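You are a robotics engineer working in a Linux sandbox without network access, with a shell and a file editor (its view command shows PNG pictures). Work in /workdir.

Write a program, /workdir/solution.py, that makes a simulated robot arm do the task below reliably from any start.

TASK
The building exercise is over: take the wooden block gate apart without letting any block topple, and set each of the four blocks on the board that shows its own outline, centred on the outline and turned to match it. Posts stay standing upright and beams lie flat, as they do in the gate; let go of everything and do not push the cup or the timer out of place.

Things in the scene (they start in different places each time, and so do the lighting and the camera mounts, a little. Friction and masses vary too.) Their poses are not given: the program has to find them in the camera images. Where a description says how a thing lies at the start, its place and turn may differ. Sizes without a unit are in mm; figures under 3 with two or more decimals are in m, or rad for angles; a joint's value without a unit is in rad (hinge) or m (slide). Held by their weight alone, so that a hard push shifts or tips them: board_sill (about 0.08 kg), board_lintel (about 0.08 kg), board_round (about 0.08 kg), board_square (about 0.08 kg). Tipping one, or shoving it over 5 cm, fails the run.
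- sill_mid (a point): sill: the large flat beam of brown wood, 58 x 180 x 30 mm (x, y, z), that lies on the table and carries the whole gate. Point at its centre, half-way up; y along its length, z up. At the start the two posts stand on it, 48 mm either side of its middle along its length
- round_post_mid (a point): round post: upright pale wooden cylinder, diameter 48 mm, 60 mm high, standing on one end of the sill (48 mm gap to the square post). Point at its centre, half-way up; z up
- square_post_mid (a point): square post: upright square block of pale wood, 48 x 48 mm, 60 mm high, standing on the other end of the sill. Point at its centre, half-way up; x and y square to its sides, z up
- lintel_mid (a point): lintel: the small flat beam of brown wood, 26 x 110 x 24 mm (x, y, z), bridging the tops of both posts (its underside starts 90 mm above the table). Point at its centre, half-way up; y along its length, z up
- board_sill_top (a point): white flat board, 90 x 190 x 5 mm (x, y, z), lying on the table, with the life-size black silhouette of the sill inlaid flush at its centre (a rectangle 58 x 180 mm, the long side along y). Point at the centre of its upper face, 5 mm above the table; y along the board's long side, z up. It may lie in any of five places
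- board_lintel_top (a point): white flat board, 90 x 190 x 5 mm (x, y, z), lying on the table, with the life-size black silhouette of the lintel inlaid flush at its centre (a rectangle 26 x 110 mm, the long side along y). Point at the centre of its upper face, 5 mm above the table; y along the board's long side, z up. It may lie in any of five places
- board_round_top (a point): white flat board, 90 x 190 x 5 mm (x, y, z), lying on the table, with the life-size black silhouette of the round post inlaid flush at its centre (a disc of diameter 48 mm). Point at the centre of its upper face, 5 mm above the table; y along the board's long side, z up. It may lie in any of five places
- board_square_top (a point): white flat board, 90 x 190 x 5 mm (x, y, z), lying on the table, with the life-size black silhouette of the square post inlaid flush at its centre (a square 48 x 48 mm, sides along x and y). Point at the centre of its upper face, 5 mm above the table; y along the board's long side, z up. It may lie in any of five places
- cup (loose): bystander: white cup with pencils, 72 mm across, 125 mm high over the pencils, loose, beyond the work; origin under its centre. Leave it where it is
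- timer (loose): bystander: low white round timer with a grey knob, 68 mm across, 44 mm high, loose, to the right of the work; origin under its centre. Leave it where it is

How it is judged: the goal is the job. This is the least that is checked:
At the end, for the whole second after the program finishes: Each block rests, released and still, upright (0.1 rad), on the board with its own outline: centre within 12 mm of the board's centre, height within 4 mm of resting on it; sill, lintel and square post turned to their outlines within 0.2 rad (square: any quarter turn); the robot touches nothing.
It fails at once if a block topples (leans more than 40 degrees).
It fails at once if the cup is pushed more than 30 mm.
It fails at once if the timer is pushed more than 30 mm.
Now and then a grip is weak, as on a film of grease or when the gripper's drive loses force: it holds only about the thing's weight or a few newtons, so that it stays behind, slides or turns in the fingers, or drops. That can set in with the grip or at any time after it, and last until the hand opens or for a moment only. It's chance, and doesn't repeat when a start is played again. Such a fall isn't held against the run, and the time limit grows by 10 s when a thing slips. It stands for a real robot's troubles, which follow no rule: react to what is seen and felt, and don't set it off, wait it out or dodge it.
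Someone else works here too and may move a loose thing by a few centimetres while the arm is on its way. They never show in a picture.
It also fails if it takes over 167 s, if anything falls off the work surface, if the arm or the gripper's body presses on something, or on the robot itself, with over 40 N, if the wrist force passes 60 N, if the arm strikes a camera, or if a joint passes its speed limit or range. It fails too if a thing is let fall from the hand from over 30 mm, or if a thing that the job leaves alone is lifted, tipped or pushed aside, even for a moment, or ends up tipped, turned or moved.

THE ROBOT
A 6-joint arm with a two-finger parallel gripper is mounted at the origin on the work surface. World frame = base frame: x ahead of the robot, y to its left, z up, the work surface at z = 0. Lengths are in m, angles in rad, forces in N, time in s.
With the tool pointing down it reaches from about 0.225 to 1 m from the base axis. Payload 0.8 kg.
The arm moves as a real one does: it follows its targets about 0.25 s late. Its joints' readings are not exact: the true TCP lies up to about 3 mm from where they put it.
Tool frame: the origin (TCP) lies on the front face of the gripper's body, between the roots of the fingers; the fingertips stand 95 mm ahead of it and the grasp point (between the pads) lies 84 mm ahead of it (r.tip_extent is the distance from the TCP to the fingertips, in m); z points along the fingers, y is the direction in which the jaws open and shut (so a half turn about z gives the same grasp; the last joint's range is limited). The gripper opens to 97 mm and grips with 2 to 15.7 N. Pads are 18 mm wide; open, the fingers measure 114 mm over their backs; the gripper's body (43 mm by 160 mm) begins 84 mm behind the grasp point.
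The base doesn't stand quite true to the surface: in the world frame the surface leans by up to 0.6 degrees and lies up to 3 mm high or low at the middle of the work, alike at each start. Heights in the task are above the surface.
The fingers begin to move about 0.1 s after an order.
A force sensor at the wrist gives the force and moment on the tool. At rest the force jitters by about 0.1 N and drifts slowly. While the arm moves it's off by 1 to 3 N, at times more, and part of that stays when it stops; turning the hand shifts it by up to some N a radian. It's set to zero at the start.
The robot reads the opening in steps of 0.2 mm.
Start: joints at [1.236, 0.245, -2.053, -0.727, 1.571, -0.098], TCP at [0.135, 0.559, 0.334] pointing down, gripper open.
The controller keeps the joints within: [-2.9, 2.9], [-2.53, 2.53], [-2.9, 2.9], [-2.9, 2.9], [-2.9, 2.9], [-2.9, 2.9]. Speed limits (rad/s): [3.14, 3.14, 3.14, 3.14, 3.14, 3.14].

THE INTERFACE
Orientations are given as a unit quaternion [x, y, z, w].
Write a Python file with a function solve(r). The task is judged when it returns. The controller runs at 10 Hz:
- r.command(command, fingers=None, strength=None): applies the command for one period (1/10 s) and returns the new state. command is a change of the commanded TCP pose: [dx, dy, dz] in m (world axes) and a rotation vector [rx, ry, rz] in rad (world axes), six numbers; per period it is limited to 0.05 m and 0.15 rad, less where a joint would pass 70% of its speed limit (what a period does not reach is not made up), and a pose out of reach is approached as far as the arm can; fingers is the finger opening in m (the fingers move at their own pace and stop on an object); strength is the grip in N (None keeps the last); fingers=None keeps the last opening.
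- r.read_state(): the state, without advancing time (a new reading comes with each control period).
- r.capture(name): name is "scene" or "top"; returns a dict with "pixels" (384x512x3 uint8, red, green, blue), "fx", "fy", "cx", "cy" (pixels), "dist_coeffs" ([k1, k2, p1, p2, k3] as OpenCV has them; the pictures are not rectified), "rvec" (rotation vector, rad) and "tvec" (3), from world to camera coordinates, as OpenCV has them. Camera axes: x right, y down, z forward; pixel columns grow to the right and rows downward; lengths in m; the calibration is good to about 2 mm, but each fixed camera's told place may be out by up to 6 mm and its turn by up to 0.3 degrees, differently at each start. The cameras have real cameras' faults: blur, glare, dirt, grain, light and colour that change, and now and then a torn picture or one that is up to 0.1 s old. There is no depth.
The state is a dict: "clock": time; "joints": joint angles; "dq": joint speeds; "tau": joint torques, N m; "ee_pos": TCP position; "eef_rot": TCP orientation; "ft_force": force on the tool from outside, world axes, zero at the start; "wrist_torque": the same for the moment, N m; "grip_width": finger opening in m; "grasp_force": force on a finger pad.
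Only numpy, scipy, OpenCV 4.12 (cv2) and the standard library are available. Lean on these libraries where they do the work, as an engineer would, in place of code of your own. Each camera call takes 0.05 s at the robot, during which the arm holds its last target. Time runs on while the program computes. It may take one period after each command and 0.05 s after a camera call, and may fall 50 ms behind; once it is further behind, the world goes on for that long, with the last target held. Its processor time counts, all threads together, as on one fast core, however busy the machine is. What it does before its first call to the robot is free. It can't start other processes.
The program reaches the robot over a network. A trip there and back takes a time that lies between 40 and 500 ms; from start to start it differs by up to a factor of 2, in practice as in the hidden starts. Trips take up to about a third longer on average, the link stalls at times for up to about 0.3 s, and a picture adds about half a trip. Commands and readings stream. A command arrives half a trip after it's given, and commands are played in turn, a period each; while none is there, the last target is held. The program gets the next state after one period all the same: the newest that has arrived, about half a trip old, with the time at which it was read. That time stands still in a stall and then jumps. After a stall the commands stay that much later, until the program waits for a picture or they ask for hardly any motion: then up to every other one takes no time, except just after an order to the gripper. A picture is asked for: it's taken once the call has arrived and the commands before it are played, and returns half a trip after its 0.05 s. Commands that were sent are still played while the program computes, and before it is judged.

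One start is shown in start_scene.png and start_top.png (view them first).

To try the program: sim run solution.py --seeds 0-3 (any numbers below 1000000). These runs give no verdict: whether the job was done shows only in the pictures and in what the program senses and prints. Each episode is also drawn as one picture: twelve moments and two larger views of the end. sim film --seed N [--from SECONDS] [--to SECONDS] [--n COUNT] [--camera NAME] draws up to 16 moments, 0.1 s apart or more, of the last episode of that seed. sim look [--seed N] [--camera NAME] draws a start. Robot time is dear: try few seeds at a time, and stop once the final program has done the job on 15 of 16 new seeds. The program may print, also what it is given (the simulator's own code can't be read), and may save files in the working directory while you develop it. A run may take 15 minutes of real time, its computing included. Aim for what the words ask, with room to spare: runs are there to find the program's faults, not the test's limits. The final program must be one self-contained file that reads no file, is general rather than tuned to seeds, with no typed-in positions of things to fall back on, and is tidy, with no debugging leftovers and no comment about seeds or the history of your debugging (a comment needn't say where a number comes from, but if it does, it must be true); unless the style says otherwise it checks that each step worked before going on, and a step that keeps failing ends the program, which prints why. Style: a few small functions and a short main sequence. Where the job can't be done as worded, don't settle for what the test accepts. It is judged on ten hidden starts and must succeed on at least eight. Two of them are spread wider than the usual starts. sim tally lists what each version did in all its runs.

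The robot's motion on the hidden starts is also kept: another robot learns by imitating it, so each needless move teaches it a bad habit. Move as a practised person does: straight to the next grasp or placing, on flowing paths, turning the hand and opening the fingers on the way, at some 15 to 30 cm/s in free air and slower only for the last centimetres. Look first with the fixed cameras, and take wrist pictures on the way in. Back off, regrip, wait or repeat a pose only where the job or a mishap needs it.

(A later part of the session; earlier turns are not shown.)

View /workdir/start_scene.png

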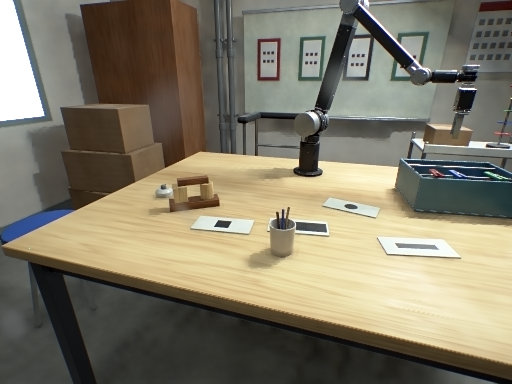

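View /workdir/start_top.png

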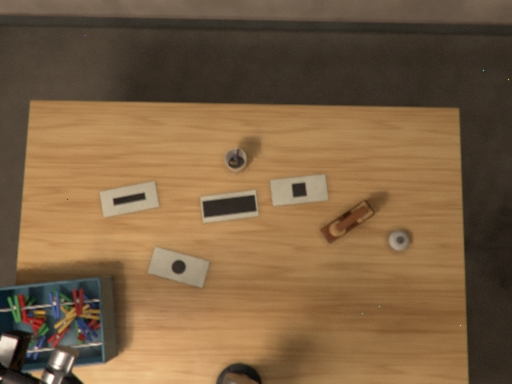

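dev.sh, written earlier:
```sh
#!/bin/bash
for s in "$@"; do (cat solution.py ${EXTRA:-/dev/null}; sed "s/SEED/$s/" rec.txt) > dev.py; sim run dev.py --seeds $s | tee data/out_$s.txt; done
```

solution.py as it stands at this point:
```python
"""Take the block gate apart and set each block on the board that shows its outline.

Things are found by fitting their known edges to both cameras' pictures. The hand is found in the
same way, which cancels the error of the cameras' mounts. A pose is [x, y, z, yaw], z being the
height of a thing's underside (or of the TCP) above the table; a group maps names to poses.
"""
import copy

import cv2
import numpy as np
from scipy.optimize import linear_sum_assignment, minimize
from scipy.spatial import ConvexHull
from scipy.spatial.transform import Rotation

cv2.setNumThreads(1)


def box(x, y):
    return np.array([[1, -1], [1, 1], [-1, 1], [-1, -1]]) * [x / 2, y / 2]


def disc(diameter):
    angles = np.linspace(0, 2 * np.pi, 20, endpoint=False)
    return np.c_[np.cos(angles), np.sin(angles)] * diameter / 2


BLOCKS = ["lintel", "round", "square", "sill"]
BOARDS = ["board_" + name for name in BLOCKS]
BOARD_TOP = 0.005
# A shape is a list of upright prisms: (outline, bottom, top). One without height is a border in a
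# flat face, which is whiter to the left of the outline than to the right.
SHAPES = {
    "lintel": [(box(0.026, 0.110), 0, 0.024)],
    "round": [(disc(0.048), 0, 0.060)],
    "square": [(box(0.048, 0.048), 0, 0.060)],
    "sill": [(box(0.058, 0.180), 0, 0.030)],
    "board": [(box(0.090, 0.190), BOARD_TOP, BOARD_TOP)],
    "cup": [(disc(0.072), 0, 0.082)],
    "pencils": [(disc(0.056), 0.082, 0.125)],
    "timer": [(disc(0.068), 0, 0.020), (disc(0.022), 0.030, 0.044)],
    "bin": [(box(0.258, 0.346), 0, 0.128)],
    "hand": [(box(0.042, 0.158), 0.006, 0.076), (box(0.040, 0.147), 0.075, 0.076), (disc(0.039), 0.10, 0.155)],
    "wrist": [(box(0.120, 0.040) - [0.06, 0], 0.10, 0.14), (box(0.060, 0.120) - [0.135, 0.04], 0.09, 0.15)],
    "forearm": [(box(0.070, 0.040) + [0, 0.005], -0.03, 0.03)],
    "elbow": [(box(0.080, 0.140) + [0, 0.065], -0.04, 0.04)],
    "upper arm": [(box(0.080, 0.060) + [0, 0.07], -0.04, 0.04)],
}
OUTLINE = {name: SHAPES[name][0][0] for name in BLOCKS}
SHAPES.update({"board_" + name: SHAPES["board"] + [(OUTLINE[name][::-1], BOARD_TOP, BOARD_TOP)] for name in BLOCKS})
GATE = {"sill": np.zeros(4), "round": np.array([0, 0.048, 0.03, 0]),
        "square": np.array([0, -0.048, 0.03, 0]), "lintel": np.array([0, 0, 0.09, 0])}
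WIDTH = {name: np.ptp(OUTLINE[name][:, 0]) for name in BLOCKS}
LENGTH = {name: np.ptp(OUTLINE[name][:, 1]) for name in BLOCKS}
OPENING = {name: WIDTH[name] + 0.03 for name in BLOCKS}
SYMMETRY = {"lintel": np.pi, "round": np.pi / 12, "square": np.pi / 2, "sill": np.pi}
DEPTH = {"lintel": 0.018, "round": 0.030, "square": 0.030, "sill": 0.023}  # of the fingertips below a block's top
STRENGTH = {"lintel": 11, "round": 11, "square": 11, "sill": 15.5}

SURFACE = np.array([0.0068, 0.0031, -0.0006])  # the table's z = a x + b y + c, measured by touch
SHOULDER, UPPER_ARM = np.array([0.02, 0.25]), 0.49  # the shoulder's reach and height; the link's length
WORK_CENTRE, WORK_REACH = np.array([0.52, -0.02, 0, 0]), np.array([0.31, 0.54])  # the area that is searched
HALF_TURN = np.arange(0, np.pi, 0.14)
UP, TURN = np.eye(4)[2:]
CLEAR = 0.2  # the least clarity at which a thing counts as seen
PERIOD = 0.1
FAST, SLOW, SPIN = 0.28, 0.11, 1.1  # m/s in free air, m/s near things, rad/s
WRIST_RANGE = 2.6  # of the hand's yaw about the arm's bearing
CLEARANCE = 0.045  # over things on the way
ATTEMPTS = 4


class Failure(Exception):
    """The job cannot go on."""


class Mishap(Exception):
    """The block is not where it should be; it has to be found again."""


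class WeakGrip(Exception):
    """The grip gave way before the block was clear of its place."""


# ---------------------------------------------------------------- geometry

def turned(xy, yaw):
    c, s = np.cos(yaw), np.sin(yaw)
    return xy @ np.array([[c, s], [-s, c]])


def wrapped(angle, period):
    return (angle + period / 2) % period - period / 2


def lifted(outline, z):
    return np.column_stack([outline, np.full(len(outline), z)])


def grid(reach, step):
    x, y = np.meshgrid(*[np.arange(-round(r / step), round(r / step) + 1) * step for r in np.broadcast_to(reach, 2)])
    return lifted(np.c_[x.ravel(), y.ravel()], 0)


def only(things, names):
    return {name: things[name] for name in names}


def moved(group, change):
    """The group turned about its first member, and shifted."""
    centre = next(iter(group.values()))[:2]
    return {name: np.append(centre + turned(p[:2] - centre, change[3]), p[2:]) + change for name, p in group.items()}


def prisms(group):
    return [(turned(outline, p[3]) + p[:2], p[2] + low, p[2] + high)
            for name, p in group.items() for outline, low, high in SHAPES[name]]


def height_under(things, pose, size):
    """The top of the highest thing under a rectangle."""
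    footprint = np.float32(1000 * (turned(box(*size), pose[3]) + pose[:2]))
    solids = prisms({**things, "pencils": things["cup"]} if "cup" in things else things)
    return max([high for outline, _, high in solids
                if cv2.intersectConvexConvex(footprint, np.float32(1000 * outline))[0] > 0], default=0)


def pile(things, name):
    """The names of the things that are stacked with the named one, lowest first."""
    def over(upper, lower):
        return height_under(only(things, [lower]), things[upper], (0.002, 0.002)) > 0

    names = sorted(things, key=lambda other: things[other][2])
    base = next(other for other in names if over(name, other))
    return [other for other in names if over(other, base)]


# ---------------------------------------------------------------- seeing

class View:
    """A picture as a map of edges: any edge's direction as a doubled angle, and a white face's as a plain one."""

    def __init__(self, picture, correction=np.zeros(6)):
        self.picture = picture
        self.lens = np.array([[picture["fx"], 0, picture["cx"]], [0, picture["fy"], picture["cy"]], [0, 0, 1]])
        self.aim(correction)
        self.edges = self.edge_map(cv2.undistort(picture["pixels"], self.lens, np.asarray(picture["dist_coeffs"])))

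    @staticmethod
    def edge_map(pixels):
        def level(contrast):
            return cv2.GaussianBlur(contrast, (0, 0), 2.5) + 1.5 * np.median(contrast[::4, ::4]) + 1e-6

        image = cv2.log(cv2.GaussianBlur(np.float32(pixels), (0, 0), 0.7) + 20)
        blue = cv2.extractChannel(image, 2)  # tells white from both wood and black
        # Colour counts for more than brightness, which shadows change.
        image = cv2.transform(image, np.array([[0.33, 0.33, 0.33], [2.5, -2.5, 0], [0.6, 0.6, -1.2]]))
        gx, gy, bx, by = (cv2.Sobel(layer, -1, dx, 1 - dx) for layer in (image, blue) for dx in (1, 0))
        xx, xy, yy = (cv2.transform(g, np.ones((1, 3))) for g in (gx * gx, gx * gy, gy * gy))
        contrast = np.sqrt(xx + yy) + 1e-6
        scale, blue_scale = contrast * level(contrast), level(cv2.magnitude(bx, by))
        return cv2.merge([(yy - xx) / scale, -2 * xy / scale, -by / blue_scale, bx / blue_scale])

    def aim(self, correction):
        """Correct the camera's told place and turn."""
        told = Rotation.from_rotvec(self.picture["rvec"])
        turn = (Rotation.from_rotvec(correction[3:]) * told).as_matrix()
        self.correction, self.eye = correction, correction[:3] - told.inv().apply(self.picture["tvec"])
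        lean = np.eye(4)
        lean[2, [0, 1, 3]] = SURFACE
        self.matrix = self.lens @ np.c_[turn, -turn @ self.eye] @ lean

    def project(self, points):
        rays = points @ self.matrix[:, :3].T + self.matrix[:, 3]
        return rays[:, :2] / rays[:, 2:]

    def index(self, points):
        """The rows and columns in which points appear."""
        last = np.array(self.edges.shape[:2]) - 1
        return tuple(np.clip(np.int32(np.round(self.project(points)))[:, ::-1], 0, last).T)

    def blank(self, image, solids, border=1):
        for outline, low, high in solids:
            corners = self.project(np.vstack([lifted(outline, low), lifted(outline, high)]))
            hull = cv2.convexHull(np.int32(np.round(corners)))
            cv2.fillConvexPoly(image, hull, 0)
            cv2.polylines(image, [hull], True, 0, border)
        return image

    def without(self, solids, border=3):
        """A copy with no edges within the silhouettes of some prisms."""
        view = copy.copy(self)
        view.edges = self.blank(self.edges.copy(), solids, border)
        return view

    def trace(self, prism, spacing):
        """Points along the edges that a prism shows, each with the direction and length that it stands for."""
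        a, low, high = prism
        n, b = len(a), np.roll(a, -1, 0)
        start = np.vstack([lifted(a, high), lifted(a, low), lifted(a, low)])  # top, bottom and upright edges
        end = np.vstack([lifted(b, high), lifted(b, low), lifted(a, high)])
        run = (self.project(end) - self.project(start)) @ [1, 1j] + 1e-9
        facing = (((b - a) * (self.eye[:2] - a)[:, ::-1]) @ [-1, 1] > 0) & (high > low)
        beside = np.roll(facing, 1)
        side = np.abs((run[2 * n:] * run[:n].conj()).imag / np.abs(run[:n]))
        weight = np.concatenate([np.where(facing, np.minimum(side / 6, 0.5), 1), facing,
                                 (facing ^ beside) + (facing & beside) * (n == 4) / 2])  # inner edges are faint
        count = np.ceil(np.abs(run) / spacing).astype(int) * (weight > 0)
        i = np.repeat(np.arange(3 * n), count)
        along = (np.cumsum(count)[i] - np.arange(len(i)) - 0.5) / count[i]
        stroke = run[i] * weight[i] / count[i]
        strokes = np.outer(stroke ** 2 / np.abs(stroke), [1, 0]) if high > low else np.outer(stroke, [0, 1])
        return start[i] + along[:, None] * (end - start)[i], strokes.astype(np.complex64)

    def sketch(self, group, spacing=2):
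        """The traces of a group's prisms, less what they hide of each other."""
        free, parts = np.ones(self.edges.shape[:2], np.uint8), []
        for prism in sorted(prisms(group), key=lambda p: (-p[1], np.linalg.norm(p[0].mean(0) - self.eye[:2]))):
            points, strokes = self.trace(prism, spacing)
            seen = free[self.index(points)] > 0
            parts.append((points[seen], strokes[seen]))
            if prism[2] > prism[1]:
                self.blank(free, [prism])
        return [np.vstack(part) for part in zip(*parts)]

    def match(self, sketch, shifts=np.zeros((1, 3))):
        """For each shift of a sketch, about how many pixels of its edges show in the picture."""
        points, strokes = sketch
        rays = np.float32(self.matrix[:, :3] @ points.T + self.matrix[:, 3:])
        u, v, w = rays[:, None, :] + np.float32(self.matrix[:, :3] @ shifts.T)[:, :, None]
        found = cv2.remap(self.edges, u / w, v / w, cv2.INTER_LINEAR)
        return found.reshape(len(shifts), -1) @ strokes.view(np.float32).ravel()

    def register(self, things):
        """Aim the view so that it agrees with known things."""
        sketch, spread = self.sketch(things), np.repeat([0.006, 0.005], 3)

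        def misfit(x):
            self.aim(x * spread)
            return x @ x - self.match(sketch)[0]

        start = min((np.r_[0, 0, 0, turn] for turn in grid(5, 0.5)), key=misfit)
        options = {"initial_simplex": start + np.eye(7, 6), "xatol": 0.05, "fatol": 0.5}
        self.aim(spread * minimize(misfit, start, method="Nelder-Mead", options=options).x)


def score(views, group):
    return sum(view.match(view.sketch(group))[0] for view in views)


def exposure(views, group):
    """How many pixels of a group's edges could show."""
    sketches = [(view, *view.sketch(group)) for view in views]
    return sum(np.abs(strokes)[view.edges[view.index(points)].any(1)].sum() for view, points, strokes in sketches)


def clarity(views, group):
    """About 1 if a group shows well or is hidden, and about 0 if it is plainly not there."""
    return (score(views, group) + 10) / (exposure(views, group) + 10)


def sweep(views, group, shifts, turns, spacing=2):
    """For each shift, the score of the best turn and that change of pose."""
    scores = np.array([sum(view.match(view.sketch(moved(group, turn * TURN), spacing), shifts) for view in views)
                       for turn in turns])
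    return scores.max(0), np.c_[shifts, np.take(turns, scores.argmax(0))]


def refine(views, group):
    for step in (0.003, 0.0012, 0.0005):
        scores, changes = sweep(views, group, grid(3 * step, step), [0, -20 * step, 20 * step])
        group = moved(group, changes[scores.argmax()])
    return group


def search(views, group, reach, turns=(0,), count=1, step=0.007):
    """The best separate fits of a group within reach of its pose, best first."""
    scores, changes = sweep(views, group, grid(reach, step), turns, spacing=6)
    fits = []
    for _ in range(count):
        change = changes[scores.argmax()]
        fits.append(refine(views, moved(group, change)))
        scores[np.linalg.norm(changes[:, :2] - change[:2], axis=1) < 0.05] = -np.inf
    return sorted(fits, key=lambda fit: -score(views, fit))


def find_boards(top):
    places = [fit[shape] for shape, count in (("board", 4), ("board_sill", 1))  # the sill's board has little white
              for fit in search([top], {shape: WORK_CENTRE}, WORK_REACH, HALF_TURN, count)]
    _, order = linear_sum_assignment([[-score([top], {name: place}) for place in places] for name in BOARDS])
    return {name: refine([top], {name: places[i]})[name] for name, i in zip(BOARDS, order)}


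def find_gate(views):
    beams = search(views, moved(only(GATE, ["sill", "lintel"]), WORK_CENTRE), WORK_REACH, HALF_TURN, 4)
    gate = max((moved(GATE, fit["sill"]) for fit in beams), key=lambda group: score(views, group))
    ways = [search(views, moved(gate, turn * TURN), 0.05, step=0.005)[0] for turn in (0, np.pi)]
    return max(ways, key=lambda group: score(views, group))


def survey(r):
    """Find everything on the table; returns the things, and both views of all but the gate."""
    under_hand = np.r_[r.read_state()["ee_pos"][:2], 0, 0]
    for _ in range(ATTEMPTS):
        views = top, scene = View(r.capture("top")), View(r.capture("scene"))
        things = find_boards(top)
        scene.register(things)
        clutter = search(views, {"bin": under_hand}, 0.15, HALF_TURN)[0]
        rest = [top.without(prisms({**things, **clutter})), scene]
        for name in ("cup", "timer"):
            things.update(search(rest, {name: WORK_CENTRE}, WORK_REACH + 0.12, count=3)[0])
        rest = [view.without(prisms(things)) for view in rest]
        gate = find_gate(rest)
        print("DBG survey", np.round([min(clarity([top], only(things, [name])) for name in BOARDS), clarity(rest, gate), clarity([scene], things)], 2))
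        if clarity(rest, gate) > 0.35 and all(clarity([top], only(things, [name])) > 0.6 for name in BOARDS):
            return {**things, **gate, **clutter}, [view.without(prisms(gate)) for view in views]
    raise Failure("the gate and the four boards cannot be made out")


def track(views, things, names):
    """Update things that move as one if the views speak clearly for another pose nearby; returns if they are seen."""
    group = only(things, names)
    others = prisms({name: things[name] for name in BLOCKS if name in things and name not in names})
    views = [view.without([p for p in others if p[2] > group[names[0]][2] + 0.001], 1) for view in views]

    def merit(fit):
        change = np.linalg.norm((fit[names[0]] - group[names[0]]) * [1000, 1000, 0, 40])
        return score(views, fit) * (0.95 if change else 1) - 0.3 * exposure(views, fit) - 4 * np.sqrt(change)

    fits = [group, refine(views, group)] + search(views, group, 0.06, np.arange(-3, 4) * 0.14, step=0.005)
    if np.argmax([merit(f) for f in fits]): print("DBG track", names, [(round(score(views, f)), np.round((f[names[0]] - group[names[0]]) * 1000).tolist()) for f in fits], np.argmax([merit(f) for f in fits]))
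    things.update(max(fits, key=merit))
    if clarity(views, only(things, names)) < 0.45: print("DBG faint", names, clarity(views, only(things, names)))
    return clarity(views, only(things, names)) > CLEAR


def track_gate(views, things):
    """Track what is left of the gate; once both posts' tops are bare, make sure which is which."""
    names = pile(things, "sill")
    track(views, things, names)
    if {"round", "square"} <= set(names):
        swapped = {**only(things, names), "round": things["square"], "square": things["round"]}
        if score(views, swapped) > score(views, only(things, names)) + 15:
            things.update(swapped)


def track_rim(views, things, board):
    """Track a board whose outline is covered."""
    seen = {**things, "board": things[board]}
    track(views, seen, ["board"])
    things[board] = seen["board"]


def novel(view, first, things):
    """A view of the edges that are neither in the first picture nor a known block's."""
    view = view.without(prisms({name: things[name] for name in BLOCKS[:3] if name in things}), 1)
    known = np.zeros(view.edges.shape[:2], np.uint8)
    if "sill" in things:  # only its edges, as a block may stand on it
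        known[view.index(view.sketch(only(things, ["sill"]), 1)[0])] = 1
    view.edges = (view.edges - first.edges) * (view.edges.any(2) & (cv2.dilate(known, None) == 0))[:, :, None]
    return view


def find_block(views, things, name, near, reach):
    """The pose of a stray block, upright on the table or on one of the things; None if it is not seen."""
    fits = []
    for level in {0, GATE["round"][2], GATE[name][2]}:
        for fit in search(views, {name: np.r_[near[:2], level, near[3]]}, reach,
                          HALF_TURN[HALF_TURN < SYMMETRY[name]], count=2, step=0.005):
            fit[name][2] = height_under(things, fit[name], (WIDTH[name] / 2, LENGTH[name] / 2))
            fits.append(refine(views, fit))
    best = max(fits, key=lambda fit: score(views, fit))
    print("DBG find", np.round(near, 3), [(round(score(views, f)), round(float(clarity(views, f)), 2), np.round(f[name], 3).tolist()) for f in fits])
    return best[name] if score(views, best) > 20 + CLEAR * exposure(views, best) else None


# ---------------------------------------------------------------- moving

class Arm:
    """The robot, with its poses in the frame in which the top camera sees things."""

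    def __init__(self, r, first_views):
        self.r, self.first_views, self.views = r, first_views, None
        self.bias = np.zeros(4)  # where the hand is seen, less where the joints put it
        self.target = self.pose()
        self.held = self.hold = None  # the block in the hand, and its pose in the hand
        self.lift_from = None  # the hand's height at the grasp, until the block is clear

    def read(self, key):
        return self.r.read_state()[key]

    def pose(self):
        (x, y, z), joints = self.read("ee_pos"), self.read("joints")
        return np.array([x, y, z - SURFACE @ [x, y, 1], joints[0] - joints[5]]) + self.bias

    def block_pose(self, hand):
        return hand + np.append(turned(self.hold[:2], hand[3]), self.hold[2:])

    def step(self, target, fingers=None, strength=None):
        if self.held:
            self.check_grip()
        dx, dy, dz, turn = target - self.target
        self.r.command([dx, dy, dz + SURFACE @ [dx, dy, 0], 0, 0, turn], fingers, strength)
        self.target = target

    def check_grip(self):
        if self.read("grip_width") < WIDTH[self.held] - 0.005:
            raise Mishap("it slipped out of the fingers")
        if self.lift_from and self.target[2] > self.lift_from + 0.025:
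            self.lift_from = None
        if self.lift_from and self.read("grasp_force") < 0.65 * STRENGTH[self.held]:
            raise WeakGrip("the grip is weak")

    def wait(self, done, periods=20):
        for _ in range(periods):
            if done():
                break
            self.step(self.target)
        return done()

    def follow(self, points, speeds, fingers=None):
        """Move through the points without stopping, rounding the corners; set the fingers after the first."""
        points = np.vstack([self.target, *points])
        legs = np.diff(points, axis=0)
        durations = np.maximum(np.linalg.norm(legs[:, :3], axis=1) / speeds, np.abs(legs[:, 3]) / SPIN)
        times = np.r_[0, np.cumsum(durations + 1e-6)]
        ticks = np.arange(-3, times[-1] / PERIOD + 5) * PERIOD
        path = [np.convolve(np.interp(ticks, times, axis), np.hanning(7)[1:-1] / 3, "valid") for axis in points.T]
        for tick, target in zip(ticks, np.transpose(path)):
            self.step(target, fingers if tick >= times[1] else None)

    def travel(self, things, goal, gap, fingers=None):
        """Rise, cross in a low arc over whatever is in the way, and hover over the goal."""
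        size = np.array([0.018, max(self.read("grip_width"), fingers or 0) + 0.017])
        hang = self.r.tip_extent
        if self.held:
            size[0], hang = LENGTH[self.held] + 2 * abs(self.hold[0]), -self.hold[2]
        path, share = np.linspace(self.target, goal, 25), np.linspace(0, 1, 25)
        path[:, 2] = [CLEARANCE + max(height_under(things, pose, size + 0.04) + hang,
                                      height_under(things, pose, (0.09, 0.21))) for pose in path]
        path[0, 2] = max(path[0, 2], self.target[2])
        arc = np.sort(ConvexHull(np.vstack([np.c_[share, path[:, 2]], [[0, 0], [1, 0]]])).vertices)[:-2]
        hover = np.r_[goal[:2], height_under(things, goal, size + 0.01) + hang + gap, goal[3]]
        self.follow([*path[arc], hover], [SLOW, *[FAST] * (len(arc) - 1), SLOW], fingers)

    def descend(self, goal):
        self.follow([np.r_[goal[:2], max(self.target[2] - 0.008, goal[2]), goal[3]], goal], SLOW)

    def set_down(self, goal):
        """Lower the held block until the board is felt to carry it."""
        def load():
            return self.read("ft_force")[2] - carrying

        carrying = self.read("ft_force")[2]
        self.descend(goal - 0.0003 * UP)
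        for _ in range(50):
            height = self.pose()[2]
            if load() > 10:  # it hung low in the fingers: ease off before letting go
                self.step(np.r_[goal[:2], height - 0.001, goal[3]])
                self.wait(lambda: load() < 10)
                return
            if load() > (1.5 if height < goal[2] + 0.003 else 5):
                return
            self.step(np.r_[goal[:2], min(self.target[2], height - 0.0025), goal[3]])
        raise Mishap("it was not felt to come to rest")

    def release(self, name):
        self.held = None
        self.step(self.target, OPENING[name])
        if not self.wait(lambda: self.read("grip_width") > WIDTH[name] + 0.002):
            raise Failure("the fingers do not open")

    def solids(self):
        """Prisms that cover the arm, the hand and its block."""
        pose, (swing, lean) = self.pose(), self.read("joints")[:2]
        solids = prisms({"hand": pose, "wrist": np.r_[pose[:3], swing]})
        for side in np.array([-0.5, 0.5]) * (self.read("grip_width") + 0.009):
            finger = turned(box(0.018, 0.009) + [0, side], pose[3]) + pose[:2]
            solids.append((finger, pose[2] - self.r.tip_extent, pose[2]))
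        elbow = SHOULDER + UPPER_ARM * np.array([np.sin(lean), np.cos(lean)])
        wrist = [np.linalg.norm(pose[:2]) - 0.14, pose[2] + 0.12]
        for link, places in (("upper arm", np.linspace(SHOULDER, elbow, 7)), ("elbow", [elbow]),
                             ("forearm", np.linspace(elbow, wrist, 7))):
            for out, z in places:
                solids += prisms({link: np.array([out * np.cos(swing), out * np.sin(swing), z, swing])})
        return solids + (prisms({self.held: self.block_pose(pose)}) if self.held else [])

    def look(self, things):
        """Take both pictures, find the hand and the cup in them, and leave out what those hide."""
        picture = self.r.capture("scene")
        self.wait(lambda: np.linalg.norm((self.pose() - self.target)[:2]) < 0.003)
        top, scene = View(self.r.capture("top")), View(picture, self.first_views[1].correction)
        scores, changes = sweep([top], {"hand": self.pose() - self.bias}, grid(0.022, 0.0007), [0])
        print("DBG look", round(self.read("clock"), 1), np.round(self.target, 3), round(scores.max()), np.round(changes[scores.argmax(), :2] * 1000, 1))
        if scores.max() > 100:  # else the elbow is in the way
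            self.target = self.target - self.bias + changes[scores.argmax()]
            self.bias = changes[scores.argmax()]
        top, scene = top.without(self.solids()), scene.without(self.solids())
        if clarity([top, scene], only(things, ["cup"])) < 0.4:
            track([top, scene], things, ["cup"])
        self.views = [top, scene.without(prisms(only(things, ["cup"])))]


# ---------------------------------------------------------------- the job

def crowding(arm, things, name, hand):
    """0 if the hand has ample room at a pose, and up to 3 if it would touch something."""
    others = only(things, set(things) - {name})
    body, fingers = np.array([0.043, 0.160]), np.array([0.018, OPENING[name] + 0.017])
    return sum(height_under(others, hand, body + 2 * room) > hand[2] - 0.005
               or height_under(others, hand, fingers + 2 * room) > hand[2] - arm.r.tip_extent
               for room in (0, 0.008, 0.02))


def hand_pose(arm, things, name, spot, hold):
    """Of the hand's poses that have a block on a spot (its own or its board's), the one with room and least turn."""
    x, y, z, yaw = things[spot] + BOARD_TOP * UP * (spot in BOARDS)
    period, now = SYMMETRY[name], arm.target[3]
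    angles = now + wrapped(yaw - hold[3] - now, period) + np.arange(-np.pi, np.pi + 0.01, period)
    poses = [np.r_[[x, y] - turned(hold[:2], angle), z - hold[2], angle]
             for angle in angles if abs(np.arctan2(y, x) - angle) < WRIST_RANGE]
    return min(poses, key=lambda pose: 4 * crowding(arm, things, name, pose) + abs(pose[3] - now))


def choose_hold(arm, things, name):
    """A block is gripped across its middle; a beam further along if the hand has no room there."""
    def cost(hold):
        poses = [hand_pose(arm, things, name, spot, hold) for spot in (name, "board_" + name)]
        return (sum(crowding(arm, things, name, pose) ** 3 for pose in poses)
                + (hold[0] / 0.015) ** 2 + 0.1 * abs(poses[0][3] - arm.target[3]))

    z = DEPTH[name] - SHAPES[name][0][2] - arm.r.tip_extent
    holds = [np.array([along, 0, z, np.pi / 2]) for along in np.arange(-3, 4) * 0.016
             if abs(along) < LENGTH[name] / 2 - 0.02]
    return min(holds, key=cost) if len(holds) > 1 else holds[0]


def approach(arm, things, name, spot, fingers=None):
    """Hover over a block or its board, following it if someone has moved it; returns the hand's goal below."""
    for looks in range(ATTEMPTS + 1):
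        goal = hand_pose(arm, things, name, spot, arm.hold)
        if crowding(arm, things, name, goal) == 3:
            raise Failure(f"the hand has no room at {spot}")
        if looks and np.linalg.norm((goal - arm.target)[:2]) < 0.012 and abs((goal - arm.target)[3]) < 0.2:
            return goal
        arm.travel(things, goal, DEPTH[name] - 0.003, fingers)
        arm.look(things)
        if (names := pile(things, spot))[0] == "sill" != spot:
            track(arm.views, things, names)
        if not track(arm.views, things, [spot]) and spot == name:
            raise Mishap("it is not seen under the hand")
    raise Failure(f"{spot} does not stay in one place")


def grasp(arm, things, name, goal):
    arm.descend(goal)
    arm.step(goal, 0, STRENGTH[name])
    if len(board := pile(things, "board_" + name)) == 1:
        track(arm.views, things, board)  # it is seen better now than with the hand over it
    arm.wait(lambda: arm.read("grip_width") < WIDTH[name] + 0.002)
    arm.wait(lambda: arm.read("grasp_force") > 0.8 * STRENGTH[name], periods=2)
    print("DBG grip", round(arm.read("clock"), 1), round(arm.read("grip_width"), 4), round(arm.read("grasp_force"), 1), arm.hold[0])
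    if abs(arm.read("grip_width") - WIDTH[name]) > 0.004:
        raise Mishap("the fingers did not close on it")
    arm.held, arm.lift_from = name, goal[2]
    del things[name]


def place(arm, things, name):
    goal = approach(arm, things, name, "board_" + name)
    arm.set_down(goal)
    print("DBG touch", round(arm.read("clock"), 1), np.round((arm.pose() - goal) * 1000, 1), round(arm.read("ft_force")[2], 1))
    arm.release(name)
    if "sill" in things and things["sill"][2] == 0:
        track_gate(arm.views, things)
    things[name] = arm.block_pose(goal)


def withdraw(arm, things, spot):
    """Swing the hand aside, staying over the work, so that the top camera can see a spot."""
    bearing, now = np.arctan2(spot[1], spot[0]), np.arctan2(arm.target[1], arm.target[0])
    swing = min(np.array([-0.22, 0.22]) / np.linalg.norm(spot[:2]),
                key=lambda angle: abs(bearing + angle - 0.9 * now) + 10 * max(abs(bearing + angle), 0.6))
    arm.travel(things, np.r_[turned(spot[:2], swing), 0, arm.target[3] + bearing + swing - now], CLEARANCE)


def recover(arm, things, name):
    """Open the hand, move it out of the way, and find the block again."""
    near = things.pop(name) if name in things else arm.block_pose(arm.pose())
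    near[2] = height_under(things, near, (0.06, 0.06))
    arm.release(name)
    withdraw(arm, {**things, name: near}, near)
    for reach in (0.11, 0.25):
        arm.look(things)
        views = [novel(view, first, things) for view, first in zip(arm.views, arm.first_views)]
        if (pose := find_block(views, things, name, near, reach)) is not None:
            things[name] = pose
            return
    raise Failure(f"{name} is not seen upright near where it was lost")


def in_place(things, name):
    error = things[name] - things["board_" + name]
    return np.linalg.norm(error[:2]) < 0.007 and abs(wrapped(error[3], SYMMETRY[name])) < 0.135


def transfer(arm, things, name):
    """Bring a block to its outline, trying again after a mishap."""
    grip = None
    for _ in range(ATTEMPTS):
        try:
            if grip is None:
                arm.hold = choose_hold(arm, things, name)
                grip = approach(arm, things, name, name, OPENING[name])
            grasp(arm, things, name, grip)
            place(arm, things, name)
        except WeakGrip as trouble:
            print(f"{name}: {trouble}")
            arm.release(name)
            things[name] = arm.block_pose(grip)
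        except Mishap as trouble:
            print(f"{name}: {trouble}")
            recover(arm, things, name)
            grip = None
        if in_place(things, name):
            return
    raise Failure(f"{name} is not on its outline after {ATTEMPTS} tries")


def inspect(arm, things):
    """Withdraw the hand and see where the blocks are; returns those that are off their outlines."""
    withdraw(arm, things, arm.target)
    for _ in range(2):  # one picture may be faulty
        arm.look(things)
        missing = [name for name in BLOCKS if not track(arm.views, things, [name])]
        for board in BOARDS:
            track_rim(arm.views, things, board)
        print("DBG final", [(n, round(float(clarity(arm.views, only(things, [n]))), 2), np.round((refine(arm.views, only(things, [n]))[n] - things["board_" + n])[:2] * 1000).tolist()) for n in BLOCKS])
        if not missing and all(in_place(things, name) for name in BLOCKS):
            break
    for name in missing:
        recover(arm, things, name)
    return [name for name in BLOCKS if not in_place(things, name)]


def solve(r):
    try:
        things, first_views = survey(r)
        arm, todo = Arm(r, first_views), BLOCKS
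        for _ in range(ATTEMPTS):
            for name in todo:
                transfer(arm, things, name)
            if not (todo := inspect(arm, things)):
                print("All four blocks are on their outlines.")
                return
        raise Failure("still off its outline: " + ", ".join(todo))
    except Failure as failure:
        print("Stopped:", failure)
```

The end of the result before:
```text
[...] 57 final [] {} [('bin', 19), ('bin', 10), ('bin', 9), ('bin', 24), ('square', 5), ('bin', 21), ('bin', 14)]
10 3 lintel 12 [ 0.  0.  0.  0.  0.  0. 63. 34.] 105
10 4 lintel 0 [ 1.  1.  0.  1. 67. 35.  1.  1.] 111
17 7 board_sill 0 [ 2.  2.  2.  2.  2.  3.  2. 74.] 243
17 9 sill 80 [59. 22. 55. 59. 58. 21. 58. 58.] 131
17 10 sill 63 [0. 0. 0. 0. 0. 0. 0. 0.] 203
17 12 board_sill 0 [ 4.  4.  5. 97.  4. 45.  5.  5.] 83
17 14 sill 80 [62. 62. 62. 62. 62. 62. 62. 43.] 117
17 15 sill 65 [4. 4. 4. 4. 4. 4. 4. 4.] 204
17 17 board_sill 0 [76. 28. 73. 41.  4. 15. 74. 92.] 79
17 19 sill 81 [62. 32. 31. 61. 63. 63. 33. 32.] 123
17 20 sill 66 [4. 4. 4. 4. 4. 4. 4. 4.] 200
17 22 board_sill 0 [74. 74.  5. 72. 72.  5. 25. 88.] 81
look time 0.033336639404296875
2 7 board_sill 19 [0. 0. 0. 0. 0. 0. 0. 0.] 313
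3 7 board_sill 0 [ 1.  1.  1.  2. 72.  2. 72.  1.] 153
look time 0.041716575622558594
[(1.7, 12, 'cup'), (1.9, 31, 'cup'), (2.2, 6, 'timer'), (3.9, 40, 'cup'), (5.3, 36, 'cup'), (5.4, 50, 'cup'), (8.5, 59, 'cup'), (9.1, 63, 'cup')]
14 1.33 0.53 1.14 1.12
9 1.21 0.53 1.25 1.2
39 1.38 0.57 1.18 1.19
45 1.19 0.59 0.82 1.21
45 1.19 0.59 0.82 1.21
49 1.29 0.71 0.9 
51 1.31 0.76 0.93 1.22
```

```bash
cd /workdir; sed -i 's/np.arange(-3, 4) \* 0.14, step=0.005)/np.arange(-3, 4) * 0.14, count=3, step=0.005)/' solution.py; OMP_NUM_THREADS=1 python3 stress.py 3 10 | grep -v final; sed 's/PLAN/lintel=12, round=4, square=14, sill=12/' inject.txt > inj1.txt; ./dev.sh 17 | grep -v 'look'; EXTRA=inj1.txt ./dev.sh 10
```

```text
10 3 lintel 11 [0. 0. 0. 0. 0. 0. 0. 0.] 105
look time 0.03542685508728027
seed 17: ran (47.22 s, 2.9 s of it while the program computed)
  peaks (forces smoothed over 0.04 s; joint_speed as a share of its limit): {'wrist_N': 7.45, 'joint_speed': 0.24}
  printed:
    DBG survey [1.29 0.83 1.22]
    DBG grip 7.9 0.0258 11.0 0.0
    DBG touch 12.3 [0.3 0.2 1.  0. ] 3.4
    DBG faint ['round'] 0.43304092
    DBG grip 18.0 0.0477 11.0 0.0
    DBG touch 22.4 [-0.2  0.8  1.5  0. ] 1.5
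    DBG grip 27.9 0.0487 10.8 0.0
    DBG touch 32.5 [0.6 0.4 0.7 0. ] 2.1
    DBG grip 38.0 0.0583 15.4 0.048
    DBG touch 42.3 [ 0.1 -0.2  2.8 -0. ] -0.1
    DBG final [('lintel', 1.09, [-1.0, 0.0]), ('round', 1.04, [0.0, -1.0]), ('square', 0.88, [1.0, -1.0]), ('sill', 1.14, [-1.0, -1.0])]
    All four blocks are on their outlines.
seed 17 drawn, picture: /workdir/pics/film_85_17.png
1 run
seed 10: stopped at 51.23 s: the force at the wrist passed 60 N (51.23 s, 2.65 s of it while the program computed)
  peaks (forces smoothed over 0.04 s; joint_speed as a share of its limit): {'wrist_N': 61.01, 'joint_speed': 0.26}
  printed:
    DBG survey [1.26 0.73 1.33]
    DBG look 5.9 [ 0.48  -0.129  0.224  0.449] 270 [0.  2.8]
    DBG grip 7.4 0.0261 11.0 0.0
    INJECT drop lintel 8.5
    lintel: it slipped out of the fingers
    DBG look 12.0 [0.558 0.228 0.14  1.777] 189 [-0.7  2.8]
    DBG find [0.602 0.014 0.005 2.809] [(152, 0.88, [0.523, -0.011, 0.0, 5.713]), (87, 0.53, [0.534, 0.005, 0.0, 5.677]), (151, 0.88, [0.523, -0.011, 0.0, 5.709]), (30, 0.23, [0.594, 0.03, 0.005, 4.699]), (46, 0.32, [0.573, -0.006, 0.005, 5.737]), (152, 0.88, [0.523, -0.011, 0.0, 5.713])]
    DBG look 14.5 [ 0.523 -0.011  0.134  1.001] 235 [-0.7  3.5]
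    DBG track ['board_lintel'] [(622, [0.0, 0.0, 0.0, 0.0]), (702, [3.0, 1.0, 0.0, 46.0]), (702, [3.0, 1.0, 0.0, 46.0]), (403, [5.0, 48.0, 0.0, 24.0]), (379, [0.0, -44.0, 0.0, 26.0])] 1
    DBG grip 16.0 0.0258 11.0 0.0
    DBG look 19.0 [0.642 0.062 0.121 1.531] 161 [-1.4  2.8]
    DBG touch 20.4 [0.3 0.3 0.8 1.1] 1.8
    DBG look 23.8 [ 0.437 -0.15   0.212  1.235] 225 [0.7 3.5]
    DBG grip 25.5 0.0477 11.0 0.0
    INJECT drop round 25.9
    round: it slipped out of the fingers
    DBG look 29.6 [0.455 0.069 0.14  1.731] 210 [0.  2.8]
    DBG find [ 0.435 -0.149  0.03   2.805] [(84, 1.09, [0.431, -0.148, 0.03, 2.873]), (36, 0.49, [0.366, -0.171, 0.0, 2.889]), (84, 1.09, [0.431, -0.148, 0.03, 2.861]), (28, 0.3, [0.484, -0.226, 0.0, 2.827])]
    DBG look 31.9 [ 0.431 -0.148  0.212  1.826] 233 [-0.7  2.1]
    DBG grip 33.7 0.0477 11.0 0.0
    DBG look 36.4 [ 0.648 -0.245  0.157  1.781] 196 [-0.7  3.5]
    DBG touch 38.1 [1.1 0.5 1.2 0.6] 3.6
    DBG look 41.2 [ 0.523 -0.108  0.212  2.02 ] 238 [0.7 1.4]
    DBG grip 42.9 0.0482 10.9 0.0
    INJECT drop square 44.2
    square: it slipped out of the fingers
    DBG look 48.2 [ 0.463 -0.073  0.17   1.226] 280 [-0.7  2.8]
    DBG find [0.446 0.145 0.005 3.372] [(64, 0.44, [0.502, 0.051, 0.0, 4.514]), (37, 0.3, [0.559, 0.06, 0.0, 5.052]), (59, 0.43, [0.479, 0.044, 0.0, 4.936]), (28, 0.25, [0.553, 0.06, 0.0, 4.67])]
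    DBG look 50.1 [0.502 0.051 0.182 1.373] 229 [-1.4  2.1]
seed 10 drawn, picture: /workdir/pics/film_86_10.png
1 run
```

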